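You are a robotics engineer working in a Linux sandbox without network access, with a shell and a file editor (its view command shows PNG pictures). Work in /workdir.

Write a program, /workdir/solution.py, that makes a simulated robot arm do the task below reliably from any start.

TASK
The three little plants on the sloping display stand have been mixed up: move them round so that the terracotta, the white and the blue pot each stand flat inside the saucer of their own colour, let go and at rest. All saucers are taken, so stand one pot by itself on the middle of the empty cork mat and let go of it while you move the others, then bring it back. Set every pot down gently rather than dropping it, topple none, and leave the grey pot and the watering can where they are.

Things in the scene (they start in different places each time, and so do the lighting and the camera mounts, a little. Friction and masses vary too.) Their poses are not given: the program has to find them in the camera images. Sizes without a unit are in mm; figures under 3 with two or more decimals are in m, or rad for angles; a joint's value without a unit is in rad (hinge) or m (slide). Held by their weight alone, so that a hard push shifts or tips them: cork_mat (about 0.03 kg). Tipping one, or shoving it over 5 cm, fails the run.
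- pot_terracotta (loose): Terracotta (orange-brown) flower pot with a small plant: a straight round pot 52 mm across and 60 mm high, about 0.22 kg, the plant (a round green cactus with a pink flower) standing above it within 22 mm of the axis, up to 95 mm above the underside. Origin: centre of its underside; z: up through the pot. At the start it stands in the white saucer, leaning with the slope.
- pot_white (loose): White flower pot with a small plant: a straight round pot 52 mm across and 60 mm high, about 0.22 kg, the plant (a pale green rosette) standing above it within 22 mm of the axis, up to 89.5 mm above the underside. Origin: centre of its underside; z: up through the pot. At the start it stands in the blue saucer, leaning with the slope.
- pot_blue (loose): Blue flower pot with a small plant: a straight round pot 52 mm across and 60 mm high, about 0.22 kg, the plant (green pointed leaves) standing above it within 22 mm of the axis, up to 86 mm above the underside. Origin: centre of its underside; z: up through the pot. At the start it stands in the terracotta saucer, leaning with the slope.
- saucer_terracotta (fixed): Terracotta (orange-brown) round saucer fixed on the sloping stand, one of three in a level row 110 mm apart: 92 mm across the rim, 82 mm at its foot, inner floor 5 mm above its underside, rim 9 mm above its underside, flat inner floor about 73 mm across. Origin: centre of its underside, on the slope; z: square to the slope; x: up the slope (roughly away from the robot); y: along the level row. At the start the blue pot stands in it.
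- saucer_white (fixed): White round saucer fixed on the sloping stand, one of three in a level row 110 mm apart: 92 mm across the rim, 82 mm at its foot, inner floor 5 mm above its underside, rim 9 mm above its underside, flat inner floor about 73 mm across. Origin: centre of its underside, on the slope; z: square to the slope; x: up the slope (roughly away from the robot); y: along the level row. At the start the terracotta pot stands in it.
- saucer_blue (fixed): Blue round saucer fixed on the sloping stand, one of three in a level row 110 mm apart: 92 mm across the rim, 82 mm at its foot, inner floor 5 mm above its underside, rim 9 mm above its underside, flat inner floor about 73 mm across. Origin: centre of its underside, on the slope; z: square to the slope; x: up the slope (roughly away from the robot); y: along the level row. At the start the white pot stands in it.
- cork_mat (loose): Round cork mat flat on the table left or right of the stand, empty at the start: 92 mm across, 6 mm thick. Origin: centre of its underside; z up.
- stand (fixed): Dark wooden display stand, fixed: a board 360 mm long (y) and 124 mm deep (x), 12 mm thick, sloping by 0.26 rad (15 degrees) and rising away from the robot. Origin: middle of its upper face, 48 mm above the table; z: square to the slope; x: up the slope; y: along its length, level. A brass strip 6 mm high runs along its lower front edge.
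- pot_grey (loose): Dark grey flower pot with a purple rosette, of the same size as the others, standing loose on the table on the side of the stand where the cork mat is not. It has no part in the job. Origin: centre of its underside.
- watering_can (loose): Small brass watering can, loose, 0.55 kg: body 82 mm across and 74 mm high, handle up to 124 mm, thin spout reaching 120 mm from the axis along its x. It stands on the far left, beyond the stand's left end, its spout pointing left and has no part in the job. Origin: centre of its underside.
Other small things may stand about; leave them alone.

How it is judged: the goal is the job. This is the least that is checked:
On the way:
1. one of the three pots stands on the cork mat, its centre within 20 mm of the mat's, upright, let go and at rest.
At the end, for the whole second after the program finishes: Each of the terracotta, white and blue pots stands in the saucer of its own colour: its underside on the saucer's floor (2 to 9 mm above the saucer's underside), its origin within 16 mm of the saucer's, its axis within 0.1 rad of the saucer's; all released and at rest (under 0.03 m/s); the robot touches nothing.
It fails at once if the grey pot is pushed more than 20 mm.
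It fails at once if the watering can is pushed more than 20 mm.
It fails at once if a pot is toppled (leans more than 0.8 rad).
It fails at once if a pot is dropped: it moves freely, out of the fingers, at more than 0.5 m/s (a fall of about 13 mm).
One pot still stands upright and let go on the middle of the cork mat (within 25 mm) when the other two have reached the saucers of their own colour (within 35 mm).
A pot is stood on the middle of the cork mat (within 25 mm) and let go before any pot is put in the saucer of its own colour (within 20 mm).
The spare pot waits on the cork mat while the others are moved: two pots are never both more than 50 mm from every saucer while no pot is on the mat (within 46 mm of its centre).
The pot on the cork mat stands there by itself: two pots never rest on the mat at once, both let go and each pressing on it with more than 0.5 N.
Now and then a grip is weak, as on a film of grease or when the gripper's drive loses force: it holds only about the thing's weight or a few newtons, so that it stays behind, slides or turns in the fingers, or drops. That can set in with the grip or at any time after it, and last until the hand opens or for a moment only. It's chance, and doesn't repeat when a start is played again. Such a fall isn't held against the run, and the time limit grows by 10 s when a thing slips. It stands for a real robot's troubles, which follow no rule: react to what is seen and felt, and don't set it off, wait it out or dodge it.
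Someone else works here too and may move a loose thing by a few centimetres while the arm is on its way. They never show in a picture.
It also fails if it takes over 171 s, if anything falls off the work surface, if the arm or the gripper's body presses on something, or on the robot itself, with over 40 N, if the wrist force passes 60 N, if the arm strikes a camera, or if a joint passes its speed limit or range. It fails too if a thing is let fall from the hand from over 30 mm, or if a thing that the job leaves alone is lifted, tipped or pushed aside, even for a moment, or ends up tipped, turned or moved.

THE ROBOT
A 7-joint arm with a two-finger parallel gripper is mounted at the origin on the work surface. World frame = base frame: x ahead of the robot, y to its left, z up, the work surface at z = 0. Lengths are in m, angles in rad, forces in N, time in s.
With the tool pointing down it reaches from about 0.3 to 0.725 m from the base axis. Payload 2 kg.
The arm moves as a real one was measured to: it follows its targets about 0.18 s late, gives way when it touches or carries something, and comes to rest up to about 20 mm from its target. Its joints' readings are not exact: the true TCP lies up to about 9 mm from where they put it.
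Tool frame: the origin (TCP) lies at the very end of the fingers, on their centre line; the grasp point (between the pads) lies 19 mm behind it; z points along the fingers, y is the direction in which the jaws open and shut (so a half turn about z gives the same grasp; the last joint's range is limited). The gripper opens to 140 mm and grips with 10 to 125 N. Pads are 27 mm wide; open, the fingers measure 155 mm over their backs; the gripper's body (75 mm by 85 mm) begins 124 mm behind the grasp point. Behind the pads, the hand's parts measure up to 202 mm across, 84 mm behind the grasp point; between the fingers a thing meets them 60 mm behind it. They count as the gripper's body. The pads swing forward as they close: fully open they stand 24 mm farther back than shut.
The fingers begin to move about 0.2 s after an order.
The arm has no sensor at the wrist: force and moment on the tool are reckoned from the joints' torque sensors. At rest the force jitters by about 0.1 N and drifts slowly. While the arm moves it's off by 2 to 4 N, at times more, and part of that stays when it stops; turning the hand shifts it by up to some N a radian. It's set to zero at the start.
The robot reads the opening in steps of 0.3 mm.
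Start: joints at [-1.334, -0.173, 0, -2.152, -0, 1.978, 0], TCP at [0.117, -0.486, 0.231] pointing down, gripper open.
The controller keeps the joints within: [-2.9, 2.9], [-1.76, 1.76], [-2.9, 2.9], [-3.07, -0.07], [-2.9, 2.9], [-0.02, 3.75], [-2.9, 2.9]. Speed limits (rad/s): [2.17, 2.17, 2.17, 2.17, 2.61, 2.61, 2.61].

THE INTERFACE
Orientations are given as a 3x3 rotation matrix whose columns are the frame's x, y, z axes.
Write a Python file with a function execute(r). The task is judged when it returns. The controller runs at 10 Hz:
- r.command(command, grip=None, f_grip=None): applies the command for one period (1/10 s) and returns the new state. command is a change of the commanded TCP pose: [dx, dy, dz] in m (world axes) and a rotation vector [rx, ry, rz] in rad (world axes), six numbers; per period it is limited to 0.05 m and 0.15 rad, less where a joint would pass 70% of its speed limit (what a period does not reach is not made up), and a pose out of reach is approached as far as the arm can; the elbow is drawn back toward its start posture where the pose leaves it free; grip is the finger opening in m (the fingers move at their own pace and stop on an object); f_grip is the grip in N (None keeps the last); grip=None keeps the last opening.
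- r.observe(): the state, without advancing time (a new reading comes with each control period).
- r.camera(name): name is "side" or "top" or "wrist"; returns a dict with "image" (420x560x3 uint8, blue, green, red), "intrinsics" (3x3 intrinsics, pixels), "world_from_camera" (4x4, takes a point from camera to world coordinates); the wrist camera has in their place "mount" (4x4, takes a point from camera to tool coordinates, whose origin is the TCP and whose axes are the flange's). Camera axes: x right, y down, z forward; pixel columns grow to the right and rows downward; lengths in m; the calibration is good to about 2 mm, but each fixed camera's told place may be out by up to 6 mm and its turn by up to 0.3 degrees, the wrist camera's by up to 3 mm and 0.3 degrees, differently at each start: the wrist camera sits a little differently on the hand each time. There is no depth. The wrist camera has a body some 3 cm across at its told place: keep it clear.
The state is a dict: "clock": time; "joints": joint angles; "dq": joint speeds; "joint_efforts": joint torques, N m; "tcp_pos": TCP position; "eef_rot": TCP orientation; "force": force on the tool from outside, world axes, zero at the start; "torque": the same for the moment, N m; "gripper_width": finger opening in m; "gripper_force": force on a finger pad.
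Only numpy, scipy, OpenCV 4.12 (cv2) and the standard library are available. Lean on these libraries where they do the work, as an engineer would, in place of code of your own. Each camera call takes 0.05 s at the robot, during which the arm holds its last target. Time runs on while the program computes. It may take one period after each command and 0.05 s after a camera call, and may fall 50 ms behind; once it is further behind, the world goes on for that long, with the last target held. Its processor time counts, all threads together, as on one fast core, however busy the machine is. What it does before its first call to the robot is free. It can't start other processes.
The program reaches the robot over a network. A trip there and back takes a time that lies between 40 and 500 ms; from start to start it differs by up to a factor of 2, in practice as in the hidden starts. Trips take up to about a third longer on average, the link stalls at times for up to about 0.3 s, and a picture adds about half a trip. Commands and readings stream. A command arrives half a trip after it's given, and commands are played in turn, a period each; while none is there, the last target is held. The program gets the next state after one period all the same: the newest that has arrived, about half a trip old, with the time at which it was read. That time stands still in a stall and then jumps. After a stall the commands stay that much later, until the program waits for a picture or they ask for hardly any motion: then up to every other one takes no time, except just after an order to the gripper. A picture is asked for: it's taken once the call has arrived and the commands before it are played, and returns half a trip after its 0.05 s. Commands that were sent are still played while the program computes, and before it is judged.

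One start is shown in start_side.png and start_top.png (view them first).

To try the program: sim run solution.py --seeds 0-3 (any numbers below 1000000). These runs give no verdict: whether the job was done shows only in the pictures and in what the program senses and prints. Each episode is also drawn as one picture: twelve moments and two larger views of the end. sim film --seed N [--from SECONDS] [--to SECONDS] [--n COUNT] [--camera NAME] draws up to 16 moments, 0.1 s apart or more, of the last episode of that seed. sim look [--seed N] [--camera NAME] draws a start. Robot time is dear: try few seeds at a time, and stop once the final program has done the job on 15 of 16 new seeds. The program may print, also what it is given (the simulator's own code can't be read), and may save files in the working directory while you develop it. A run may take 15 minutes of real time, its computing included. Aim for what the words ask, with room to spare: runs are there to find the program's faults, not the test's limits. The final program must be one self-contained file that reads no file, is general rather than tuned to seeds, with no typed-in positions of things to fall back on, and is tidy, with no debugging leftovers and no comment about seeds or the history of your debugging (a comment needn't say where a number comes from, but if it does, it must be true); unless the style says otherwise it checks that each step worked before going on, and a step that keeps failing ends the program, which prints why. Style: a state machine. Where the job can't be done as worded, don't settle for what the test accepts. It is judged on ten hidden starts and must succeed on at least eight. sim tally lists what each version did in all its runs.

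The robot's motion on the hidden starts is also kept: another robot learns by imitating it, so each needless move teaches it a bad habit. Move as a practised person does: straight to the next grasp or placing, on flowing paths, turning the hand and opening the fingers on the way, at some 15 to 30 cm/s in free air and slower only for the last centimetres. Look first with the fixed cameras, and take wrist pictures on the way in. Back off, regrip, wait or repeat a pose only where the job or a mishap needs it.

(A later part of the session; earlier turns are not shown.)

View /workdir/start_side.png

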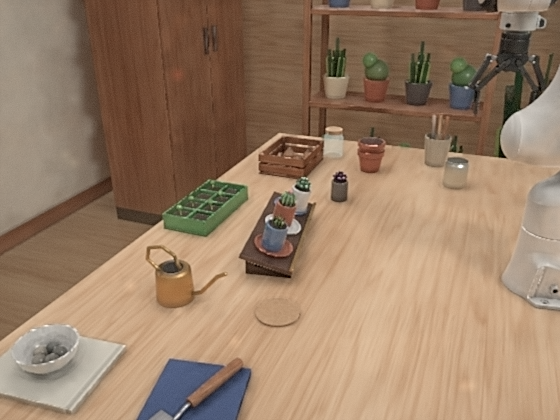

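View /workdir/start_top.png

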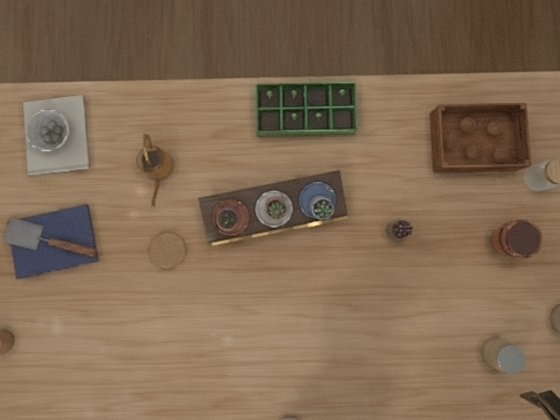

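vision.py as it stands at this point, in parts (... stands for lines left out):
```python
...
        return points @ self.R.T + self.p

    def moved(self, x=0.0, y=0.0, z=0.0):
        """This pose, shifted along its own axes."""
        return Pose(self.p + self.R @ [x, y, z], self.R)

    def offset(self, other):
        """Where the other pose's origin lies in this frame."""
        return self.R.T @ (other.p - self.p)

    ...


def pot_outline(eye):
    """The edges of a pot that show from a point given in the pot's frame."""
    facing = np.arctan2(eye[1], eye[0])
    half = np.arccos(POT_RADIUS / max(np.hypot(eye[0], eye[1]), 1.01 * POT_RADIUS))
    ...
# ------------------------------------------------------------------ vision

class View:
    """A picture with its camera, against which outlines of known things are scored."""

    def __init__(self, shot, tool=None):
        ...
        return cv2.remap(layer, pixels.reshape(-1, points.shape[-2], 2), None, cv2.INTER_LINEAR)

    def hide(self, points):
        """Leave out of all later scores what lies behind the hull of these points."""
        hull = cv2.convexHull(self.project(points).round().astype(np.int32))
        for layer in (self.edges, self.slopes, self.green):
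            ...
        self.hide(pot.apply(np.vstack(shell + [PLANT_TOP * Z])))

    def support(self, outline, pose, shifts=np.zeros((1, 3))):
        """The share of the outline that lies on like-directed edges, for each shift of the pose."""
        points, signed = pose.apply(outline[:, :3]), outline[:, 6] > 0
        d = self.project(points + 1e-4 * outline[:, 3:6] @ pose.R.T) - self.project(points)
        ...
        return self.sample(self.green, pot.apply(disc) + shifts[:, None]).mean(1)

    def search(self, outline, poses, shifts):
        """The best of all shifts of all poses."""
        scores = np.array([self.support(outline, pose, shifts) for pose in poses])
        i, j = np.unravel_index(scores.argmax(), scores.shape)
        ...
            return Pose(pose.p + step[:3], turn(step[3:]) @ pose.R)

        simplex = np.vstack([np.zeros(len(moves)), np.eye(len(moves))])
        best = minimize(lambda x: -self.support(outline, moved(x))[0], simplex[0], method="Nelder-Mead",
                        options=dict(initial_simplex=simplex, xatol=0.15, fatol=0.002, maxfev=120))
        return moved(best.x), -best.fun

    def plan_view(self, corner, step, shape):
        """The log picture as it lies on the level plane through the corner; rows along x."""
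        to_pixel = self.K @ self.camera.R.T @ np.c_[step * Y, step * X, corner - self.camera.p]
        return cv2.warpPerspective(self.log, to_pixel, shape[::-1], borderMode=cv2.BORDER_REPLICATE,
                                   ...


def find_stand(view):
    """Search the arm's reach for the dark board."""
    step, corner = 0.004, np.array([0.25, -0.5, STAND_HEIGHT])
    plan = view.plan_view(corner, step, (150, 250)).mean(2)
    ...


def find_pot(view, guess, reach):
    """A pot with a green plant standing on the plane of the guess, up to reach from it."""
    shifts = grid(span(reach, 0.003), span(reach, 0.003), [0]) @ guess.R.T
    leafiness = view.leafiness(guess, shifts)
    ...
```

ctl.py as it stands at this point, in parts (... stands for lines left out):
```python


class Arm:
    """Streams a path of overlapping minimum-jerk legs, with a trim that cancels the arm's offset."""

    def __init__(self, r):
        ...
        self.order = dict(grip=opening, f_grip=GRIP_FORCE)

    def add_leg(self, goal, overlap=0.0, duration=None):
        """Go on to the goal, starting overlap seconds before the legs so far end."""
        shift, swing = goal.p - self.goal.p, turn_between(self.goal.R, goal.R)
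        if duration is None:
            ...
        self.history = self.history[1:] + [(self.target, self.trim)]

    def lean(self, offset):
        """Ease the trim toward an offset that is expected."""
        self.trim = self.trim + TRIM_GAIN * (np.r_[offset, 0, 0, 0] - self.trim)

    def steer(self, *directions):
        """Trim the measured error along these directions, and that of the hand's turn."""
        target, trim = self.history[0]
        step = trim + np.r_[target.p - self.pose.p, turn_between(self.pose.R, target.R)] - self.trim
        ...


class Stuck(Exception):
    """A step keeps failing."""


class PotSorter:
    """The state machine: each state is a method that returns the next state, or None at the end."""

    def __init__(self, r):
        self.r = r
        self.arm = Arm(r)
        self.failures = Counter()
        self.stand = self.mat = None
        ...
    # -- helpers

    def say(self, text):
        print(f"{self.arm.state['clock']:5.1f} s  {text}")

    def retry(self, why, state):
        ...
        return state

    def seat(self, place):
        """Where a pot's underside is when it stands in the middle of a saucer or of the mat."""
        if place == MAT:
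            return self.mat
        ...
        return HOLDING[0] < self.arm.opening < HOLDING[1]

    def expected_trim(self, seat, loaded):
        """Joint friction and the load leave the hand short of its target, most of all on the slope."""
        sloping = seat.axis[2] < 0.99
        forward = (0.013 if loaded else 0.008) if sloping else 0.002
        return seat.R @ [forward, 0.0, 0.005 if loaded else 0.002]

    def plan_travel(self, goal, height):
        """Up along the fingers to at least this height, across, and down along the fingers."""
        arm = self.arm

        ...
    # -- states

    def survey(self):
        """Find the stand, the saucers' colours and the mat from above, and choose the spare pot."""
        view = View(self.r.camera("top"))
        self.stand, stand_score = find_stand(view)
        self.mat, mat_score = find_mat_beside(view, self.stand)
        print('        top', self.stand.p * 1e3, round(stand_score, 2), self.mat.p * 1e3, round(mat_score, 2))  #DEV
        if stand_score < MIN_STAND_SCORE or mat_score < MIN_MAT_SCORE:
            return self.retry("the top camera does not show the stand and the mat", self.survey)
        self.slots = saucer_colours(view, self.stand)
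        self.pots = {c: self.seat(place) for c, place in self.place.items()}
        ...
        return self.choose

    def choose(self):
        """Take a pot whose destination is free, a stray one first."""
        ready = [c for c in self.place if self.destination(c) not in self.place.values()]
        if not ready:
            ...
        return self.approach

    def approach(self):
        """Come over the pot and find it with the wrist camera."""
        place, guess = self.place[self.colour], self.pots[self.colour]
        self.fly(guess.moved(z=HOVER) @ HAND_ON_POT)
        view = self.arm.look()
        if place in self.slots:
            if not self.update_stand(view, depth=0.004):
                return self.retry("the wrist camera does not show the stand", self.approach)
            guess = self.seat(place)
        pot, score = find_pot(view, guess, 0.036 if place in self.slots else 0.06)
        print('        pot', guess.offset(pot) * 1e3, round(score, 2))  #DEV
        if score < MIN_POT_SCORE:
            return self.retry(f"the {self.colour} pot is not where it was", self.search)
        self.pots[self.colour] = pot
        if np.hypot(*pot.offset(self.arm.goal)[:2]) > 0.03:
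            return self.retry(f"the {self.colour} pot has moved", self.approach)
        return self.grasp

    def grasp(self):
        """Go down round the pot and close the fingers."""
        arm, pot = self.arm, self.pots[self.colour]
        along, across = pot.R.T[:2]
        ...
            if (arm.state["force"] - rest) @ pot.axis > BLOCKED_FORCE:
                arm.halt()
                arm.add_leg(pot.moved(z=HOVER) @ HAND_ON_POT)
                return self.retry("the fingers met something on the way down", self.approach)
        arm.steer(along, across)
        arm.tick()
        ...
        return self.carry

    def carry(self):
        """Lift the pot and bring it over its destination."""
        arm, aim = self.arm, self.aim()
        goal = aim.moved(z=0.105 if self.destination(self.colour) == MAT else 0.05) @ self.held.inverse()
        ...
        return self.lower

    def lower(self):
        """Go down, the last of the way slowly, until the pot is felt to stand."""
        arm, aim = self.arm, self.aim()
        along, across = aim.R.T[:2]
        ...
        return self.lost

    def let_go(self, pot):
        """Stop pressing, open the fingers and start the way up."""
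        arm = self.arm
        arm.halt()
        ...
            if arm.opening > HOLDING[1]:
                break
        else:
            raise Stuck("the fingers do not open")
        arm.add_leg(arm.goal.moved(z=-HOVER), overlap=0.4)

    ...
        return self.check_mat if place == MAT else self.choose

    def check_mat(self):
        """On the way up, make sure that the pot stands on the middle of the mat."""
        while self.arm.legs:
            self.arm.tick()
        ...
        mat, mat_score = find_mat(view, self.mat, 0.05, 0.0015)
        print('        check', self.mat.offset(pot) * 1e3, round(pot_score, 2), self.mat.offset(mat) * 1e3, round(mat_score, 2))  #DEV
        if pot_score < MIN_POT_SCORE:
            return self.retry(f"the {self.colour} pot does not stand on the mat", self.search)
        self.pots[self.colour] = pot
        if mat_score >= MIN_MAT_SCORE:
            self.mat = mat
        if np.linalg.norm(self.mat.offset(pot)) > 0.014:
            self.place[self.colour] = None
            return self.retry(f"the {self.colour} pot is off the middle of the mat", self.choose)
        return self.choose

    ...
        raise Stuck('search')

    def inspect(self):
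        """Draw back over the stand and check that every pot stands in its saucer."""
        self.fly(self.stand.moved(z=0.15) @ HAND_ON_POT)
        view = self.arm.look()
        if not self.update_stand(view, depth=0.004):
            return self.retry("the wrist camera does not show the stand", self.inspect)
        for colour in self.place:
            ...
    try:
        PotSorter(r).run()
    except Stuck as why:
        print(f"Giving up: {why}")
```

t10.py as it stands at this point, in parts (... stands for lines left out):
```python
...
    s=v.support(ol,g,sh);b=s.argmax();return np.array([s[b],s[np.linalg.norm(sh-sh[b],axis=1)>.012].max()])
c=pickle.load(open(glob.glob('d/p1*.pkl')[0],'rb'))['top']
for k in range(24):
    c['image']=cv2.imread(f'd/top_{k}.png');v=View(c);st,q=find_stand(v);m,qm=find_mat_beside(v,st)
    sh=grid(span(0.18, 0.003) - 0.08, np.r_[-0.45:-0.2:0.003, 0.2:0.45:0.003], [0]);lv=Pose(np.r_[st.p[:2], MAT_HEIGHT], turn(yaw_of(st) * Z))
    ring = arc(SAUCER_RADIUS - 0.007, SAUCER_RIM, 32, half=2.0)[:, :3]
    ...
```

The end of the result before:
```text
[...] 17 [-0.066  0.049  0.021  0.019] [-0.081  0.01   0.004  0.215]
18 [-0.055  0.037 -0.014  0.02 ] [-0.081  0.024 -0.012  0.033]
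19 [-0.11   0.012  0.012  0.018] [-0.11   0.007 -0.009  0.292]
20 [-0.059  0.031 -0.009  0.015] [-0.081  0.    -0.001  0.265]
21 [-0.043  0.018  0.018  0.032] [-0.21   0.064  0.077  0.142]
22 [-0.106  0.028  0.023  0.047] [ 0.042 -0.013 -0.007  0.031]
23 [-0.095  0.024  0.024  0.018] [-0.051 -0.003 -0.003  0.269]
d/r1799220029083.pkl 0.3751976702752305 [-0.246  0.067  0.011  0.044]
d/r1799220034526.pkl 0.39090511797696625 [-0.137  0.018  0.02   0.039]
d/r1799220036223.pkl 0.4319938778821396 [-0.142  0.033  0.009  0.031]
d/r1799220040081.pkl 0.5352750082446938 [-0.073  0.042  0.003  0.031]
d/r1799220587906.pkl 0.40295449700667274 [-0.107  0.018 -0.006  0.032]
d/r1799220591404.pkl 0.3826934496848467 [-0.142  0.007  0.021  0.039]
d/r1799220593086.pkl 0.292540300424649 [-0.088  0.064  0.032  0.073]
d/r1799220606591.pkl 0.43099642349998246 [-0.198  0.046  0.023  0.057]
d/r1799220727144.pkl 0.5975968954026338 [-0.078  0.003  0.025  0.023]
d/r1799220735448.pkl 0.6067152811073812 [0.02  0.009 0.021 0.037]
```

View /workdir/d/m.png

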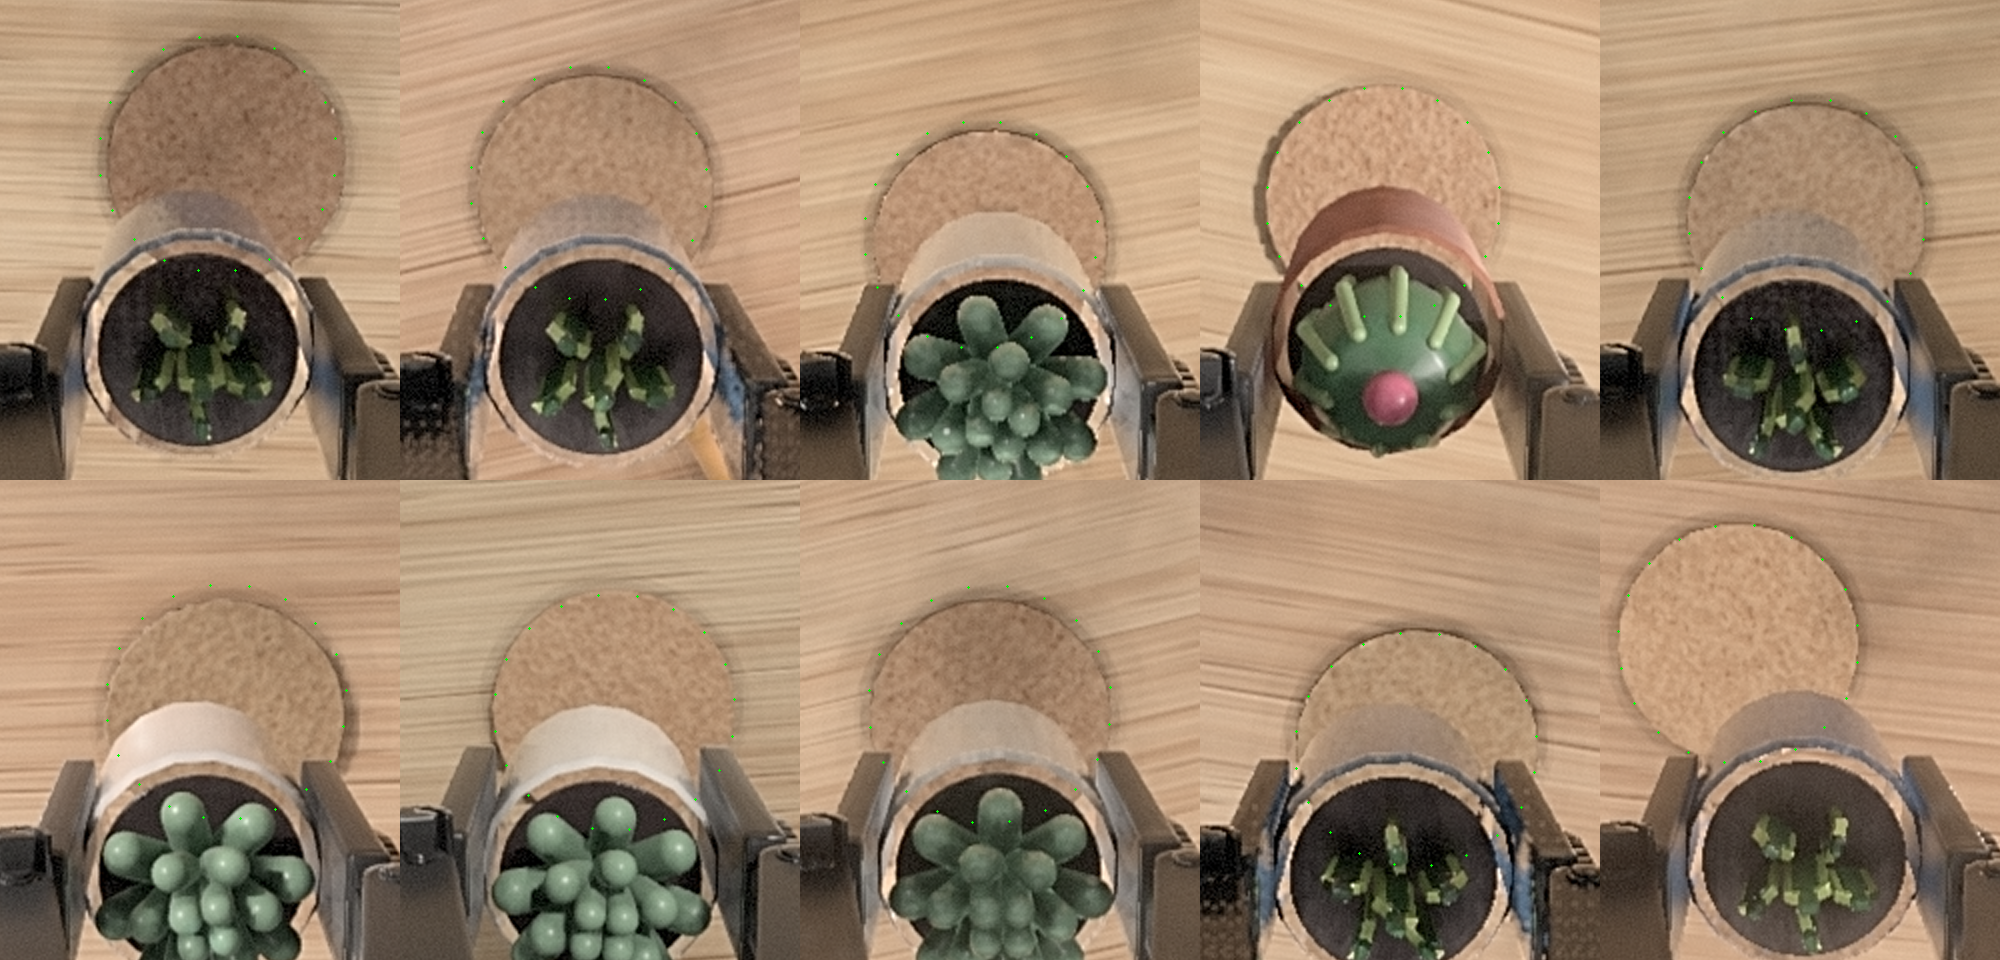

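```bash
cd /workdir; cat > src.py <<'E'
"""Move three potted plants round into the saucers of their own colour.

The top camera gives the layout. Wrist pictures, taken on the way in, give the exact place of
each pot and how it sits in the fingers. Every pot is set down by touch. The job itself is the
state machine PotSorter.
"""
from collections import Counter
from dataclasses import dataclass

import cv2
import numpy as np
from scipy.optimize import minimize
from scipy.spatial.transform import Rotation

cv2.setNumThreads(1)

# Sizes of the things, in m and rad.
SLOPE = 0.26
STAND_HEIGHT = 0.048
BOARD_HALF = np.array([0.062, 0.180])
STRIP_HEIGHT = 0.006
SAUCER_PITCH = 0.110
SAUCER_RADIUS = 0.046
SAUCER_RIM = 0.009
SAUCER_FLOOR = 0.005
MAT_RADIUS = 0.046
MAT_HEIGHT = 0.006
POT_RADIUS = 0.026
POT_HEIGHT = 0.060
LIP_HEIGHT = 0.056
WALL_RADIUS = 0.0248
SOIL_RADIUS = 0.0218
PLANT_MIDDLE = 0.075
PLANT_TOP = 0.095
PAD_HALF = 0.0135

# What a fit must score to count as found.
MIN_STAND_SCORE = 0.36
MIN_MAT_SCORE = 0.22
MIN_POT_SCORE = 0.25
MIN_LEAFINESS = 0.08

X, Y, Z = np.eye(3)


# ---------------------------------------------------------------- geometry

@dataclass
class Pose:
    p: np.ndarray
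    R: np.ndarray

    def __matmul__(self, other):
        return Pose(self.p + self.R @ other.p, self.R @ other.R)

    def inverse(self):
        return Pose(-self.R.T @ self.p, self.R.T)

    def apply(self, points):
        return points @ self.R.T + self.p

    def shifted(self, shift):
        return Pose(self.p + shift, self.R)

    def moved(self, x=0.0, y=0.0, z=0.0):
        """This pose, shifted along its own axes."""
        return self.shifted(self.R @ [x, y, z])

    def turned(self, rotvec):
        """This pose, turned about its own axes."""
        return Pose(self.p, self.R @ turn(rotvec))

    def offset(self, other):
        """Where the other pose's origin lies in this frame."""
        return self.R.T @ (other.p - self.p)

    def off_axis(self, other):
        """How far the other pose's origin lies from this frame's z axis."""
        return np.hypot(*self.offset(other)[:2])

    @property
    def axis(self):
        return self.R[:, 2]


def turn(rotvec):
    return cv2.Rodrigues(np.asarray(rotvec, float))[0]


def turn_between(R0, R1):
    return Rotation.from_matrix(R1 @ R0.T).as_rotvec()


def grid(*axes):
    return np.stack(np.meshgrid(*axes, indexing="ij"), -1).reshape(-1, len(axes))


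def span(reach, step):
    n = round(reach / step)
    return np.arange(-n, n + 1) * step


def shifts_on(plane, reach, step):
    return grid(span(reach, step), span(reach, step), [0]) @ plane.R.T


def stand_pose(p, yaw):
    return Pose(np.array(p), turn(yaw * Z) @ turn(-SLOPE * Y))


def levelled(pose, height):
    """The pose without its slope, at the given height."""
    return Pose(np.r_[pose.p[:2], height], np.c_[np.cross(pose.R[:, 1], Z), pose.R[:, 1], Z])


# An outline is an array with a row per edge point: position (3), tangent (3), and 1 where
# the side to the tangent's left, seen from above, is known to be the darker one.

def arc(radius, z, count, middle=0.0, half=np.pi, y=0.0, dark_inside=False):
    a = middle + half * (2 * (np.arange(count) + 0.5) / count - 1)
    c, s, ones = np.cos(a), np.sin(a), np.ones(count)
    return np.c_[radius * c, y + radius * s, z * ones, -s, c, 0 * ones, dark_inside * ones]


def segment(a, b, count):
    along = np.subtract(b, a) / np.linalg.norm(np.subtract(b, a))
    return np.c_[np.linspace(a, b, count), np.tile(along, (count, 1)), np.zeros(count)]


def disc(radius, z):
    """Points spread over a disc."""
    return np.vstack([arc(share * radius, z, count)[:, :3] for share, count in ((0.25, 6), (0.63, 14), (1, 22))])


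def stand_outline():
    x, y = BOARD_HALF
    rims = [arc(SAUCER_RADIUS, SAUCER_RIM, 48, y=k * SAUCER_PITCH) for k in (-1, 0, 1)]
    return np.vstack(rims + [segment((-x, -y, STRIP_HEIGHT), (-x, y, STRIP_HEIGHT), 24),
                             segment((x, -y, 0), (x, y, 0), 24),
                             segment((-x, -y, 0), (x, -y, 0), 14),
                             segment((-x, y, 0), (x, y, 0), 14)])


def mat_outline():
    """The mat's edge, and that of the shadow round it."""
    return np.vstack([arc(MAT_RADIUS - 0.0005, 0.0, 40), arc(MAT_RADIUS + 0.002, 0.0, 28)])


def pot_outline(eye):
    """The edges of a pot that show from a point given in the pot's frame."""
    facing = np.arctan2(eye[1], eye[0])
    half = np.arccos(POT_RADIUS / max(np.hypot(eye[0], eye[1]), 1.01 * POT_RADIUS))
    parts = [arc(WALL_RADIUS, 0.0, 20, facing, half), arc(POT_RADIUS, LIP_HEIGHT, 16, facing, half),
             arc(WALL_RADIUS, POT_HEIGHT, 28), arc(SOIL_RADIUS, POT_HEIGHT, 44, dark_inside=True)]
    for a in (facing - half, facing + half):
        foot = WALL_RADIUS * np.array([np.cos(a), np.sin(a), 0.0])
        parts.append(segment(foot, foot + 0.8 * LIP_HEIGHT * Z, 4))
    return np.vstack(parts)


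# ------------------------------------------------------------------ vision

class View:
    """A picture with its camera, against which outlines of known things are scored."""

    def __init__(self, shot, tool=None):
        matrix = shot["world_from_camera"] if tool is None else shot["mount"]
        self.camera = Pose(matrix[:3, 3], matrix[:3, :3])
        if tool is not None:
            self.camera = tool @ self.camera
        self.tool = tool
        self.K = shot["intrinsics"]
        self.log = cv2.GaussianBlur(cv2.log(shot["image"].astype(np.float32) + 20), (0, 0), 0.9)
        gx, gy = (cv2.Sobel(self.log, -1, *d, scale=1 / 8) for d in ((1, 0), (0, 1)))
        xx, yy, xy, x, y = (cv2.transform(g, np.ones((1, 3))) for g in (gx * gx, gy * gy, gx * gy, gx, gy))
        strongest = cv2.dilate(xx + yy, np.ones((3, 3))) + 0.02 ** 2
        # Per pixel: the edge's doubled angle and whether it shows; the way the picture brightens.
        self.edges = cv2.merge([(xx - yy) / strongest, 2 * xy / strongest, np.ones_like(xx)])
        self.slopes = cv2.merge([x / np.sqrt(3 * strongest), y / np.sqrt(3 * strongest)])
        blue, green, red = cv2.split(self.log)
        self.green = np.clip(np.minimum(green - red + 0.07, green - (red + blue) / 2 - 0.04) / 0.04, 0, 1)

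    def project(self, points):
        q = (points - self.camera.p) @ self.camera.R
        return q[..., :2] / q[..., 2:] * np.diag(self.K)[:2] + self.K[:2, 2]

    def sample(self, layer, points):
        """The layer's values at a batch of point sets."""
        return cv2.remap(layer, self.project(points).astype(np.float32), None, cv2.INTER_LINEAR)

    def hide(self, points):
        """Leave out of all later scores what lies behind the hull of these points."""
        hull = cv2.convexHull(self.project(points).round().astype(np.int32))
        for layer in (self.edges, self.slopes, self.green):
            cv2.fillConvexPoly(layer, hull, (0, 0, 0))

    def hide_fingers(self, opening):
        for side in (-1, 1):
            pad = grid([-PAD_HALF, PAD_HALF], side * (opening / 2 + np.array([0, 0.010])), [-0.07, 0])
            links = grid([-0.018, 0.05], side * (opening / 2 + np.array([0.002, 0.05])), [-0.16, -0.075])
            self.hide(self.tool.apply(pad))
            self.hide(self.tool.apply(links))

    def hide_pot(self, pot):
        shell = [disc(POT_RADIUS + 0.002, 0.0), disc(POT_RADIUS + 0.002, POT_HEIGHT), disc(0.018, PLANT_TOP)]
        self.hide(pot.apply(np.vstack(shell)))

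    def support(self, outline, pose, shifts):
        """The share of the outline that lies on like-directed edges, for each shift of the pose."""
        points, signed = pose.apply(outline[:, :3]), outline[:, 6] > 0
        d = self.project(points + 1e-4 * outline[:, 3:6] @ pose.R.T) - self.project(points)
        angle = np.arctan2(d[:, 1], d[:, 0])
        found = self.sample(self.edges, points + shifts[:, None])
        agreement = -found[..., 0] @ (np.cos(2 * angle) * ~signed) - found[..., 1] @ (np.sin(2 * angle) * ~signed)
        if signed.any():
            slopes = self.sample(self.slopes, points[signed] + shifts[:, None])
            agreement += slopes[..., 1] @ np.cos(angle[signed]) - slopes[..., 0] @ np.sin(angle[signed])
        return agreement / np.maximum(found[..., 2].sum(1), 0.4 * len(outline))

    def search(self, outline, poses, shifts):
        """The best of all shifts of all poses."""
        scores = np.array([self.support(outline, pose, shifts) for pose in poses])
        i, j = np.unravel_index(scores.argmax(), scores.shape)
        return poses[i].shifted(shifts[j])

    def polish(self, outline, pose, directions, turns=()):
        """Refine a pose along the directions and about the turns; returns it with its score."""
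        moves = np.array([np.r_[0.001 * d, 0, 0, 0] for d in directions] + [np.r_[0, 0, 0, t] for t in turns])

        def moved(x):
            step = x @ moves
            return Pose(pose.p + step[:3], turn(step[3:]) @ pose.R)

        simplex = np.vstack([np.zeros(len(moves)), np.eye(len(moves))])
        best = minimize(lambda x: -self.support(outline, moved(x), np.zeros((1, 3)))[0], simplex[0],
                        method="Nelder-Mead",
                        options=dict(initial_simplex=simplex, xatol=0.15, fatol=0.002, maxfev=120))
        return moved(best.x), -best.fun

    def plan_view(self, corner, step, shape):
        """The log picture as it lies on the level plane through the corner; rows along x."""
        to_pixel = self.K @ self.camera.R.T @ np.c_[step * Y, step * X, corner - self.camera.p]
        return cv2.warpPerspective(self.log, to_pixel, shape[::-1], borderMode=cv2.BORDER_REPLICATE,
                                   flags=cv2.INTER_LINEAR | cv2.WARP_INVERSE_MAP)


def find_stand(view):
    """Search the arm's reach for the dark board."""
    step, corner = 0.004, np.array([0.25, -0.5, STAND_HEIGHT])
    plan = view.plan_view(corner, step, (150, 250)).mean(2)
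    x, y = np.meshgrid(span(0.14, step), span(0.22, step), indexing="ij")
    candidates = []
    for yaw in span(0.6, 0.04):
        u, v = x * np.cos(yaw) + y * np.sin(yaw), y * np.cos(yaw) - x * np.sin(yaw)
        outside = np.maximum(abs(u) - BOARD_HALF[0], abs(v) - BOARD_HALF[1])
        saucers = np.hypot(u, np.minimum(abs(v), abs(abs(v) - SAUCER_PITCH))) < SAUCER_RADIUS + step
        board, around = (outside < 0) & (u > -0.05) & ~saucers, (outside > 0) & (outside < 0.012)
        template = (around / around.sum() - board / board.sum()).astype(np.float32)
        _, contrast, _, (j, i) = cv2.minMaxLoc(cv2.matchTemplate(plan, template, cv2.TM_CCORR))
        candidates.append((contrast, yaw, corner[0] + i * step - x[0, 0], corner[1] + j * step - y[0, 0]))
    _, yaw, px, py = max(candidates)
    poses = [stand_pose((px, py, STAND_HEIGHT), yaw + d) for d in span(0.04, 0.02)]
    rough = view.search(stand_outline(), poses, grid(span(0.01, 0.002), span(0.01, 0.002), [0]))
    return view.polish(stand_outline(), rough, (X, Y), [0.01 * Z])


def refit_stand(view, stand, reach):
    """The stand as the wrist camera sees it, up to reach from where it was thought to be."""
    sight = view.camera.axis
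    poses = [stand.shifted(d * sight) for d in span(0.6 * reach, 0.004)]
    rough = view.search(stand_outline()[::2], poses, shifts_on(stand, reach, 0.0018))
    return view.polish(stand_outline(), rough, (*stand.R.T[:2], 2 * sight), [0.006 * Z])


def saucer_slots(view, stand):
    """For each colour, its saucer's place in the row: -1, 0 or 1 from right to left."""
    ring = arc(SAUCER_RADIUS - 0.007, SAUCER_RIM, 32, half=2.0)[:, :3]
    rings = np.array([stand.moved(y=k * SAUCER_PITCH).apply(ring) for k in (-1, 0, 1)])
    blue, _, red = np.median(view.sample(view.log, rings), axis=1).T
    return dict(zip(("blue", "white", "terracotta"), np.argsort(red - blue) - 1))


def find_mat(view, guess, reach):
    rough = view.search(mat_outline(), [guess], shifts_on(guess, reach, 0.0015))
    return view.polish(mat_outline(), rough, (X, Y))


def find_mat_beside(view, stand):
    """Search the table beyond both ends of the stand for an evenly coloured disc."""
    level = levelled(stand, MAT_HEIGHT)
    shifts = grid(np.r_[-0.26:0.08:0.003], np.r_[-0.45:-0.2:0.003, 0.2:0.45:0.003], [0])
    scores = view.support(mat_outline()[::2], level, shifts)
    best = np.argsort(scores)[-300:]
    inside = view.sample(view.log, level.apply(disc(0.8 * MAT_RADIUS, 0.0)) + shifts[best, None])
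    unevenness = inside.mean(2).std(1)
    return find_mat(view, level.shifted(shifts[best[np.argmax(scores[best] - 2 * unevenness)]]), 0.003)


def find_pot(view, guess, reach, candidates=1):
    """A pot with a green plant standing on the plane of the guess, up to reach from it."""
    shifts = shifts_on(guess, reach, 0.003)
    leafiness = view.sample(view.green, guess.apply(disc(0.019, PLANT_MIDDLE)) + shifts[:, None]).mean(1)
    fits = [(guess, 0.0)]
    while len(fits) <= candidates and leafiness.max() > MIN_LEAFINESS:
        near = np.linalg.norm(shifts - shifts[leafiness.argmax()], axis=1) < 1.3 * POT_RADIUS
        plant = guess.shifted(shifts[near & (leafiness > 0.6 * leafiness.max())].mean(0))
        outline = pot_outline(plant.offset(view.camera))
        rough = view.search(outline, [plant], shifts_on(plant, 0.009, 0.001))
        fits.append(view.polish(outline, rough, guess.R.T[:2]))
        leafiness[near] = 0
    return max(fits, key=lambda fit: fit[1])


def find_held_pot(view, guess):
    """The pot between the fingers: it may have slid along them, and swung toward the vertical."""
    along, across = guess.R.T[:2]
    rim = guess.moved(z=POT_HEIGHT)
    sight = (rim.p - view.camera.p) / np.linalg.norm(rim.p - view.camera.p)
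    shifts = grid(span(0.015, 0.001), span(0.003, 0.001), np.r_[-0.004:0.034:0.003]) @ [along, across, sight]

    def fit(swing):
        pose = rim.turned(swing * Y).moved(z=-POT_HEIGHT)
        outline = pot_outline(pose.offset(view.camera))
        return view.polish(outline, view.search(outline[::2], [pose], shifts), (along, across, 2 * sight))

    straight = fit(0.0)
    if straight[1] > 0.4 and guess.offset(straight[0])[2] > -0.006:
        return straight
    swung = max((fit(swing) for swing in (0.09, 0.17, 0.25)), key=lambda found: found[1])
    return swung if swung[1] > straight[1] + 0.06 else straight


# ------------------------------------------------------------------ motion

PERIOD = 0.1
LAG = 5                 # periods from a command to the reading that shows it
PEAK_SPEED = 0.32
TRIM_GAIN = 0.2
TRIM_LIMIT = np.array([0.025] * 3 + [0.04] * 3)
GRIP_FORCE = 50.0


class Arm:
    """Streams a path of overlapping minimum-jerk legs, with a trim that cancels the arm's offset."""

    def __init__(self, r):
        self.r = r
        self.state = r.observe()
        self.goal = self.target = self.sent = self.pose
        self.legs = []
        self.trim = np.zeros(6)
        self.history = [(self.target, self.trim)] * LAG
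        self.order = {}

    @property
    def pose(self):
        return Pose(np.array(self.state["tcp_pos"]), np.array(self.state["eef_rot"]))

    @property
    def opening(self):
        return self.state["gripper_width"]

    @property
    def time_left(self):
        return max([duration - elapsed for elapsed, duration, _, _ in self.legs], default=0.0)

    def set_fingers(self, opening):
        self.order = dict(grip=opening, f_grip=GRIP_FORCE)

    def add_leg(self, goal, overlap=0.0, duration=None):
        """Go on to the goal, starting overlap seconds before the legs so far end."""
        shift, swing = goal.p - self.goal.p, turn_between(self.goal.R, goal.R)
        length, angle = np.linalg.norm(shift), np.linalg.norm(swing)
        if length < 1e-4 and angle < 1e-3:
            return
        duration = max(duration or max(1.875 * length / PEAK_SPEED, 0.55 + 4 * length), 2 * angle)
        self.legs.append((-max(self.time_left - overlap, 0.0), duration, shift, swing))
        self.goal = goal

    def add_arc(self, goal, height):
        """Up along the fingers to at least this height, across, and down along the fingers."""
        def raised(pose):
            return pose.moved(z=max(height - pose.p[2], 0.0) / pose.axis[2])

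        self.add_leg(raised(self.goal), overlap=self.time_left)
        self.add_leg(raised(goal), overlap=0.35)
        self.add_leg(goal, overlap=0.5)

    def halt(self):
        self.goal, self.legs = self.target, []

    def tick(self):
        """Play one period; tells whether a new reading came."""
        self.legs = [(elapsed + PERIOD, duration, shift, swing) for elapsed, duration, shift, swing
                     in self.legs if elapsed + PERIOD < duration - 1e-6]
        p, R = self.goal.p, self.goal.R
        for elapsed, duration, shift, swing in reversed(self.legs):
            u = max(elapsed / duration, 0.0)
            left = 1 - u ** 3 * (10 - 15 * u + 6 * u * u)
            p, R = p - left * shift, turn(-left * swing) @ R
        self.target = Pose(p, R)
        command = Pose(p + self.trim[:3], turn(self.trim[3:]) @ R)
        change = np.r_[command.p - self.sent.p, turn_between(self.sent.R, command.R)]
        clock, self.state = self.state["clock"], self.r.command(change, **self.order)
        self.sent, self.order = command, {}
        self.history = self.history[1:] + [(self.target, self.trim)]
        return self.state["clock"] > clock

    def play_until(self, condition, seconds):
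        """Play on until the condition holds; tells whether it did in time."""
        for _ in range(round(seconds / PERIOD)):
            if self.tick() and condition():
                return True
        return False

    def settle(self):
        self.play_until(lambda: np.abs(self.state["dq"][1:6:2]).max() < 0.1, 0.8)

    def lean(self, offset):
        """Ease the trim toward an offset that is expected."""
        self.trim = self.trim + TRIM_GAIN * (np.r_[offset, 0, 0, 0] - self.trim)

    def steer(self, *directions):
        """Trim the measured error along these directions, and that of the hand's turn."""
        target, trim = self.history[0]
        step = trim + np.r_[target.p - self.pose.p, turn_between(self.pose.R, target.R)] - self.trim
        step[:3] = sum(d * (d @ step[:3]) for d in directions)
        self.trim = np.clip(self.trim + TRIM_GAIN * step, -TRIM_LIMIT, TRIM_LIMIT)

    def look(self):
        shot = self.r.camera("wrist")
        self.state = self.r.observe()
        self.history = [(self.target, self.trim)] * LAG
        view = View(shot, self.pose)
        view.hide_fingers(self.opening)
        return view


def expected_trim(seat, loaded):
    """Joint friction and the load leave the hand short of its target, most of all on the slope."""
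    slope_share = np.hypot(*seat.axis[:2]) / np.sin(SLOPE)
    outward = np.r_[seat.p[:2], 0.0] - seat.axis * (seat.axis[:2] @ seat.p[:2])
    outward /= np.linalg.norm(outward)
    return outward * (0.002 + slope_share * (0.010 if loaded else 0.006)) + seat.axis * (0.005 if loaded else 0.002)


# --------------------------------------------------------------------- job

MAT = "mat"
STARTS_IN = {"terracotta": "white", "white": "blue", "blue": "terracotta"}
GLAZED = ("white", "blue")

HAND_ON_POT = Pose(0.027 * Z, np.diag([1.0, -1.0, -1.0]))
OPEN = 0.082
ON_POT = (0.046, 0.056)     # openings with a pot's wall between the fingers
SHUT = 0.008
HOVER = 0.092               # above the grasp, the fingertips clear of the plant
CRUISE = 0.172              # fingertip heights: empty,
LOW_CARRY = 0.158           # with a pot,
HIGH_CARRY = 0.205          # and with a pot over other pots
CREEP_SPEED = 0.016
BLOCKED_FORCE = 9.0
GLAZED_OFFSET = -0.005      # glaze on glaze slides, so such a pot is set down toward the lower rim
IN_SAUCER = 0.020           # as seen: a pot against the rim is 15 mm off the middle
ON_MAT = 0.013
MAX_TRIES = 4


class Stuck(Exception):
    """A step keeps failing."""


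class PotSorter:
    """The state machine: each state is a method that returns the next state, or None at the end.

    survey > choose > approach > grasp > carry > sight > lower > release > (check_mat) > choose ... > inspect
    A pot that slips leads through slipped and search back to choose.
    """

    def __init__(self, r):
        self.r = r
        self.arm = Arm(r)
        self.failures = Counter()
        self.stand = self.mat = None
        self.stand_seen_close = False
        self.slots = {}                 # saucer colour -> place in the row
        self.place = dict(STARTS_IN)    # pot colour -> saucer colour, MAT, or None when elsewhere
        self.pots = {}                  # pot colour -> pose
        self.spare = None               # the pot that has to wait on the mat
        self.colour = None              # the pot being moved
        self.held = None                # its pose in the tool frame
        self.by_plant = False           # whether it has slid so far that it hangs by its plant

    def run(self):
        state = self.survey
        while state:
            state = state()

    # -- helpers

    def say(self, text):
        print(f"{self.arm.state['clock']:5.1f} s  {text}")

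    def retry(self, why, state):
        self.failures[why] += 1
        if self.failures[why] >= MAX_TRIES:
            raise Stuck(why)
        self.say(why)
        return state

    def seat(self, place):
        """Where a pot's underside is when it stands in the middle of a saucer or of the mat."""
        if place == MAT:
            return self.mat
        return self.stand.moved(y=self.slots[place] * SAUCER_PITCH, z=SAUCER_FLOOR)

    def destination(self, colour):
        return MAT if colour == self.spare else colour

    def aim(self):
        place = self.destination(self.colour)
        return self.seat(place).moved(x=GLAZED_OFFSET if place in GLAZED else 0.0)

    def other_pots(self):
        return [pot for colour, pot in self.pots.items() if colour != self.colour]

    def holding(self):
        return (SHUT if self.by_plant else ON_POT[0]) < self.arm.opening < ON_POT[1]

    def fly(self, above, height):
        """Take the empty hand to this height above the grasp of a pot's pose."""
        arm, goal = self.arm, above.moved(z=height) @ HAND_ON_POT
        far = np.linalg.norm((goal.p - arm.goal.p)[:2]) > 0.07
        arm.add_arc(goal, max(arm.goal.p[2], CRUISE) if far else 0.0)
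        while arm.legs:
            arm.lean(expected_trim(above, loaded=False))
            arm.tick()

    def look_at_stand(self):
        """A wrist picture that shows the stand, or None.

        The first one, taken at rest, fixes the stand's pose. In later ones the arm may still be
        moving, so the stand tells where the camera was.
        """
        if not self.stand_seen_close:
            self.arm.settle()
        view = self.arm.look()
        stand, score = refit_stand(view, self.stand, 0.012 if self.stand_seen_close else 0.027)
        print('        stand', (stand.p - self.stand.p) * 1e3, round(score, 2))  #DEV
        if score < MIN_STAND_SCORE:
            return None
        if self.stand_seen_close:
            view.camera = self.stand @ stand.inverse() @ view.camera
        else:
            self.mat = self.mat.shifted(stand.p - self.stand.p)
            self.stand, self.stand_seen_close = stand, True
            self.pots = {colour: self.seat(place) for colour, place in self.place.items()}
        return view

    def beyond_board(self, pose):
        """How far outside the board's edge a pose lies, seen from above."""
        return np.max(np.abs(levelled(self.stand, 0.0).offset(pose)[:2]) - BOARD_HALF)

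    def with_room_for_fingers(self, pot):
        """The pot's pose, turned about its axis as little as keeps the open fingers off other things."""
        def room(turned):
            fingers = [turned.moved(x, side * (OPEN / 2 + 0.008), POT_HEIGHT / 2)
                       for side in (-1, 1) for x in (-PAD_HALF, 0.0, PAD_HALF)]
            gaps = [other.off_axis(finger) - POT_RADIUS for other in self.other_pots() for finger in fingers]
            if pot.axis[2] > 0.99:
                gaps += [self.beyond_board(finger) for finger in fingers]
            return min(gaps + [0.010])

        return max((pot.turned(yaw * Z) for yaw in (0.0, 0.4, -0.4, 0.8, -0.8, 1.2, -1.2, 1.57)), key=room)

    def let_go(self):
        """Stop pressing, open the fingers and start the way up."""
        arm = self.arm
        arm.halt()
        arm.add_leg(arm.goal.moved(z=min(arm.goal.offset(arm.pose)[2], 0.0)), duration=0.4)
        arm.set_fingers(OPEN)
        if not arm.play_until(lambda: arm.opening > ON_POT[1], 2.5):
            raise Stuck("the fingers do not open")
        arm.add_leg(arm.goal.moved(z=-HOVER), overlap=0.4)

    # -- states

    def survey(self):
        """Find the stand, the saucers' colours and the mat from above, and choose the spare pot."""
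        view = View(self.r.camera("top"))
        self.stand, stand_score = find_stand(view)
        self.mat, mat_score = find_mat_beside(view, self.stand)
        print('        top', self.stand.p * 1e3, round(stand_score, 2), self.mat.p * 1e3, round(mat_score, 2))  #DEV
        if stand_score < MIN_STAND_SCORE or mat_score < MIN_MAT_SCORE:
            return self.retry("the top camera does not show the stand and the mat", self.survey)
        self.slots = saucer_slots(view, self.stand)
        self.pots = {colour: self.seat(place) for colour, place in self.place.items()}
        self.spare = min(self.pots, key=lambda colour: self.mat.off_axis(self.pots[colour]))
        self.arm.set_fingers(OPEN)
        return self.choose

    def choose(self):
        """Take a pot whose destination is free, a stray one first."""
        if all(place == colour for colour, place in self.place.items() if colour != self.spare):
            self.spare = None
        ready = [colour for colour in self.place if self.destination(colour) not in self.place.values()]
        if not ready:
            return self.inspect
        self.colour = min(ready, key=lambda colour: self.place[colour] is not None)
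        self.say(f"taking the {self.colour} pot to {'the mat' if self.colour == self.spare else 'its saucer'}")
        return self.approach

    def approach(self):
        """Come over the pot and find it with the wrist camera."""
        place = self.place[self.colour]
        guess = self.with_room_for_fingers(self.pots[self.colour])
        self.fly(guess, HOVER)
        if place in self.slots:
            view = self.look_at_stand()
            if view is None:
                return self.retry("the wrist camera does not show the stand", self.approach)
            guess = Pose(self.seat(place).p, guess.R)
        else:
            view = self.arm.look()
        for other in self.other_pots():
            view.hide_pot(other)
        pot, score = find_pot(view, guess, 0.048, candidates=2)
        print('        pot', guess.offset(pot) * 1e3, round(score, 2))  #DEV
        if score < MIN_POT_SCORE:
            return self.retry(f"the {self.colour} pot is not where it was", self.search)
        self.pots[self.colour] = pot
        if pot.off_axis(self.arm.goal) > 0.045:
            return self.retry(f"the {self.colour} pot has moved", self.approach)
        return self.grasp

    def grasp(self):
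        """Go down round the pot and close the fingers."""
        arm, pot = self.arm, self.pots[self.colour]
        along, across = pot.R.T[:2]
        hover = pot.moved(z=HOVER) @ HAND_ON_POT
        overlap = 0.6 if abs(pot.offset(arm.goal)[1]) < 0.012 else 0.25
        arm.add_leg(hover, duration=0.6)
        arm.add_leg(pot @ HAND_ON_POT, overlap, duration=1.3)
        rest = arm.state["force"]
        while arm.legs:
            arm.steer(*((along, across) if arm.time_left < 0.35 else (across,)))
            arm.tick()
            if (arm.state["force"] - rest) @ pot.axis > BLOCKED_FORCE:
                arm.halt()
                arm.add_leg(hover)
                return self.retry("the fingers met something on the way down", self.approach)
        arm.steer(along, across)
        arm.tick()
        arm.set_fingers(0.0)
        gripped = arm.play_until(lambda: arm.state["gripper_force"] > 0.5 * GRIP_FORCE or arm.opening < SHUT, 1.6)
        print('        grasp', pot.offset(arm.pose) * 1e3, arm.opening, arm.state['gripper_force'])  #DEV
        self.by_plant = False
        if not (gripped and self.holding()):
            self.let_go()
            return self.retry(f"no firm grip on the {self.colour} pot", self.approach)
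        self.held = Pose((arm.pose.inverse() @ pot).p * [1, 0, 1], HAND_ON_POT.R)
        self.place[self.colour] = None
        return self.carry

    def carry(self, view_shift=np.zeros(3)):
        """Lift the pot and bring it over its destination."""
        arm, aim = self.arm, self.aim()
        over = aim.moved(z=0.105 if self.colour == self.spare else 0.05).shifted(view_shift)
        goal = over @ self.held.inverse()
        route = np.linspace(arm.goal.p, goal.p, 30)
        crossing = any(np.linalg.norm((route - pot.moved(z=PLANT_MIDDLE).p)[:, :2], axis=1).min() < 0.08
                       for pot in self.other_pots())
        arm.add_arc(goal, (HIGH_CARRY if crossing else LOW_CARRY) + self.held.p[2] - HAND_ON_POT.p[2])
        while arm.legs:
            arm.lean(expected_trim(aim, loaded=True))
            arm.tick()
            if not self.holding():
                return self.slipped
        return self.sight

    def sight(self):
        """See how the pot sits in the fingers and, if it goes to the mat, where that lies now."""
        view = self.arm.look()
        if not self.holding():
            return self.slipped
        expected = view.tool @ self.held
        pot, score = find_held_pot(view, expected)
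        print('        held', expected.offset(pot) * 1e3, round(turn_between(expected.R, pot.R) @ pot.R[:, 1], 2), round(score, 2))  #DEV
        if score >= MIN_POT_SCORE:
            rise, ray = expected.offset(pot)[2], pot.moved(z=POT_HEIGHT).p - view.camera.p
            if rise > -0.006:       # the picture's depth is no better than this: keep the grasp's
                pot = pot.shifted(-ray * rise / (ray @ expected.axis))
            self.held = view.tool.inverse() @ pot
        if self.colour != self.spare:
            return self.lower
        view.hide_pot(view.tool @ self.held)
        mat, score = find_mat(view, self.mat, 0.065)
        print('        mat', (mat.p - self.mat.p) * 1e3, round(score, 2))  #DEV
        if score < MIN_MAT_SCORE:
            past_the_pot = self.mat.R @ [0.04, 0.0, 0.04]
            return self.retry("the wrist camera does not show the mat", lambda: self.carry(past_the_pot))
        self.mat = mat
        return self.lower

    def lower(self):
        """Go down, the last of the way slowly, until the pot is felt to stand."""
        arm, aim, hand = self.arm, self.aim(), self.held.inverse()
        along, across = aim.R.T[:2]
        height = aim.offset(arm.goal @ self.held)[2]
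        overlap = 0.6 if aim.off_axis(arm.goal @ self.held) < 0.015 else 0.25
        arm.add_leg(aim.moved(z=height) @ hand, duration=0.6)
        arm.add_leg(aim.moved(z=0.012) @ hand, overlap, duration=0.7 + 4 * height)
        readings = []
        while aim.offset(arm.target @ self.held)[2] > -0.035:
            slow = arm.time_left < 0.35
            if slow:
                arm.goal = arm.goal.shifted(-CREEP_SPEED * PERIOD * aim.axis)
            arm.steer(*((along, across) if slow else (across,)))
            if not arm.tick():
                continue
            if not self.holding():
                return self.slipped
            height, push = aim.offset(arm.pose @ self.held)[2], arm.state["force"] @ aim.axis
            free = [p for h, p in readings if h > height + 0.002][-6:]
            if len(free) >= 3:
                stopped = readings[-1][0] - height < 0.0007
                touching = stopped and push - np.median(free) > (2.5 if height < 0.004 else 6.0)
                if touching or height < -0.009:     # in a weak grip the fingers slide on down the pot
                    print('        contact', aim.offset(arm.pose @ self.held) * 1e3, round(aim.offset(arm.target @ self.held)[2] * 1e3), np.array([p for h, p in readings[-6:]] + [push]) - np.median(free))  #DEV
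                    break
            readings.append((height, push))
        if height > 0.035:
            arm.halt()
            return self.retry(f"the {self.colour} pot met something on the way down", self.carry)
        return self.release

    def release(self):
        place = self.destination(self.colour)
        self.let_go()
        self.place[self.colour], self.pots[self.colour] = place, self.aim()
        return self.check_mat if place == MAT else self.choose

    def check_mat(self):
        """On the way up, make sure that the pot stands on the middle of the mat."""
        while self.arm.legs:
            self.arm.tick()
        view = self.arm.look()
        pot, pot_score = find_pot(view, self.mat, 0.036)
        if pot_score < MIN_POT_SCORE:
            return self.retry(f"the {self.colour} pot does not stand on the mat", self.search)
        view.hide_pot(pot)
        mat, mat_score = find_mat(view, self.mat, 0.05)
        print('        check', self.mat.offset(pot) * 1e3, round(pot_score, 2), self.mat.offset(mat) * 1e3, round(mat_score, 2))  #DEV
        self.pots[self.colour] = pot
        if mat_score >= MIN_MAT_SCORE:
            self.mat = mat
        if self.mat.off_axis(pot) > ON_MAT:
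            self.place[self.colour] = None
            return self.retry(f"the {self.colour} pot is off the middle of the mat", self.choose)
        return self.choose

    def slipped(self):
        """The fingers have come off the pot's wall: either it is gone, or they have caught its plant."""
        arm = self.arm
        self.pots[self.colour] = arm.pose @ self.held
        arm.halt()
        if not arm.play_until(lambda: arm.opening < SHUT, 0.8):
            self.by_plant = True
            self.held = Pose((PLANT_MIDDLE - 0.008) * Z, HAND_ON_POT.R)
            return self.retry(f"the {self.colour} pot hangs by its plant", self.carry)
        arm.set_fingers(OPEN)
        return self.retry(f"the {self.colour} pot slipped out of the fingers", self.search)

    def search(self):
        """Look down from higher up for the pot, on the stand and on the table."""
        last = self.pots[self.colour]
        table = levelled(Pose(last.p, self.stand.R), self.mat.p[2] - MAT_HEIGHT / 2)
        board = self.stand.moved(*self.stand.offset(last)[:2], SAUCER_FLOOR - 0.001)
        near_stand = self.beyond_board(last) < 0.03
        self.fly(board if near_stand else table, 0.14 if near_stand else 0.18)
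        self.arm.settle()
        view = self.arm.look()
        for other in self.other_pots():
            view.hide_pot(other)
        fits = [find_pot(view, plane, 0.15, candidates=6) for plane in (board, table)]
        print('        search', [(f[0].p * 1e3, round(f[1], 2), round(self.beyond_board(f[0]), 3)) for f in fits])  #DEV
        fits = [fit for fit, on_board in zip(fits, (True, False)) if (self.beyond_board(fit[0]) < 0) == on_board]
        pot, score = max(fits, key=lambda fit: fit[1], default=(last, 0.0))
        if score < MIN_POT_SCORE + 0.04:
            return self.retry(f"the {self.colour} pot is nowhere to be seen standing upright", self.search)
        saucer = next((c for c in self.slots if self.seat(c).off_axis(pot) < IN_SAUCER), None)
        self.pots[self.colour], self.place[self.colour] = pot, saucer
        if self.colour == self.spare and self.mat.off_axis(pot) < ON_MAT:
            self.place[self.colour] = MAT
        return self.choose

    def inspect(self):
        """Draw back over the stand and check that every pot stands in its saucer."""
        self.fly(self.stand, 0.15)
        view = self.look_at_stand()
        if view is None:
            return self.retry("the wrist camera does not show the stand", self.inspect)
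        for self.colour in self.place:
            seat = self.seat(self.colour)
            pot, score = find_pot(view, seat, 0.036)
            print('        final', self.colour, seat.offset(pot) * 1e3, round(seat.off_axis(pot) * 1e3, 1), round(score, 2))  #DEV
            if score < MIN_POT_SCORE or seat.off_axis(pot) > IN_SAUCER:
                return self.retry(f"the {self.colour} pot is not seen in its saucer", self.search)
        self.say("all three pots stand in their own saucers")
        return None


def execute(r):
    np.set_printoptions(precision=1, suppress=True, linewidth=200)  #DEV
    try:
        PotSorter(r).run()
    except Stuck as why:
        print(f"Giving up: {why}")
E
cat > t12.py <<'E'
from src import *
import pickle,glob
np.set_printoptions(precision=2,suppress=True,linewidth=200)
def two(v,ol,g,sh):
    s=v.support(ol,g,sh);b=s.argmax();return np.array([s[b],s[np.linalg.norm(sh-sh[b],axis=1)>.012].max()])
c=pickle.load(open(glob.glob('d/p1*.pkl')[0],'rb'))['top']
for k in range(24):
    c['image']=cv2.imread(f'd/top_{k}.png');v=View(c);st,q=find_stand(v);m,qm=find_mat_beside(v,st)
    level=levelled(st,.006);shifts = grid(np.r_[-0.26:0.08:0.003], np.r_[-0.45:-0.2:0.003, 0.2:0.45:0.003], [0])
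    s=v.support(mat_outline()[::2],level,shifts)-2*v.sample(v.log, level.apply(disc(0.8 * MAT_RADIUS, 0.0)) + shifts[:, None]).mean(2).std(1)
    print(k,m.p[:2],round(qm,2),round(s.max(),2),round(s[np.linalg.norm(level.p+shifts-m.p,axis=1)>.015].max(),2))
for fn in sorted(glob.glob('d/r*')):
    C=[e for e in pickle.load(open(fn,'rb')) if e[0]=='cam'];v=View(C[0][2])
    st,_=find_stand(v);mat,_=find_mat_beside(v,st);o=''
    for i,(_,_,c,s) in enumerate(C[1:]):
        v=View(c,Pose(s['tcp_pos'],s['eef_rot']));v.hide_fingers(s['gripper_width'])
        if s['gripper_width']<.06:
            g=v.tool@Pose(Z*.028,np.diag([1.,-1,-1]));p,q=find_held_pot(v,g)
            o+=' | %.0f %.2f %.2f'%(g.offset(p)[2]*1e3,turn_between(g.R,p.R)@g.R[:,1],q)
            v.hide_pot(p)
            if i==1:print(two(v,mat_outline(),mat,shifts_on(mat,.065,.0015)),end='')
    print(o)
E
OMP_NUM_THREADS=1 python3 t12.py
```

```text
0 [0.54 0.32] 0.45 0.43 0.2
1 [0.49 0.29] 0.45 0.41 0.19
2 [0.51 0.32] 0.47 0.4 0.19
3 [ 0.5  -0.35] 0.69 0.61 0.16
4 [ 0.49 -0.31] 0.52 0.49 0.18
5 [0.54 0.32] 0.46 0.43 0.18
6 [0.46 0.32] 0.43 0.37 0.18
7 [0.5 0.3] 0.44 0.4 0.23
8 [0.5 0.3] 0.39 0.34 0.21
9 [ 0.47 -0.32] 0.48 0.44 0.18
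10 [0.55 0.3 ] 0.46 0.42 0.16
11 [ 0.48 -0.34] 0.67 0.6 0.15
12 [ 0.47 -0.28] 0.45 0.42 0.21
13 [ 0.48 -0.31] 0.36 0.29 0.23
14 [0.49 0.32] 0.45 0.4 0.17
15 [ 0.53 -0.33] 0.43 0.39 0.21
16 [ 0.5  -0.34] 0.37 0.34 0.24
17 [ 0.53 -0.33] 0.42 0.37 0.16
18 [0.52 0.28] 0.34 0.34 0.15
19 [0.49 0.33] 0.43 0.43 0.2
20 [ 0.48 -0.31] 0.43 0.38 0.17
21 [ 0.52 -0.3 ] 0.43 0.37 0.15
22 [ 0.5  -0.33] 0.45 0.35 0.15
23 [ 0.53 -0.29] 0.41 0.38 0.2
[0.37 0.18] | -1 0.00 0.60 | -3 0.00 0.56 | -2 0.00 0.46 | -4 0.00 0.58
[0.41 0.19] | 3 0.00 0.59 | -2 0.00 0.54 | -2 0.00 0.48 | 1 0.00 0.53
[0.46 0.24] | 1 0.00 0.50 | 1 0.00 0.57 | 1 0.00 0.45 | -6 0.00 0.46
[0.38 0.16] | -1 0.00 0.51 | 0 0.00 0.48 | 0 0.00 0.58 | -4 0.00 0.46
[0.38 0.18] | 1 0.00 0.58 | 1 0.00 0.58 | -1 0.00 0.44 | 1 0.00 0.51
[0.38 0.17] | 5 0.00 0.47 | 2 0.00 0.53 | 2 0.00 0.45 | 6 0.00 0.39
[0.23 0.15] | 4 0.00 0.45 | 1 0.00 0.58 | 2 0.00 0.42 | 4 0.00 0.35
[0.37 0.18] | 6 0.00 0.48 | 1 0.00 0.55 | 1 0.00 0.52 | 7 0.00 0.41
[0.4 0.2] | -3 0.00 0.40 | 4 0.00 0.48 | -0 0.00 0.36 | 9 0.00 0.51
[0.4  0.16] | 4 0.00 0.62 | 1 0.00 0.43 | 2 0.00 0.45 | 2 0.00 0.60
```

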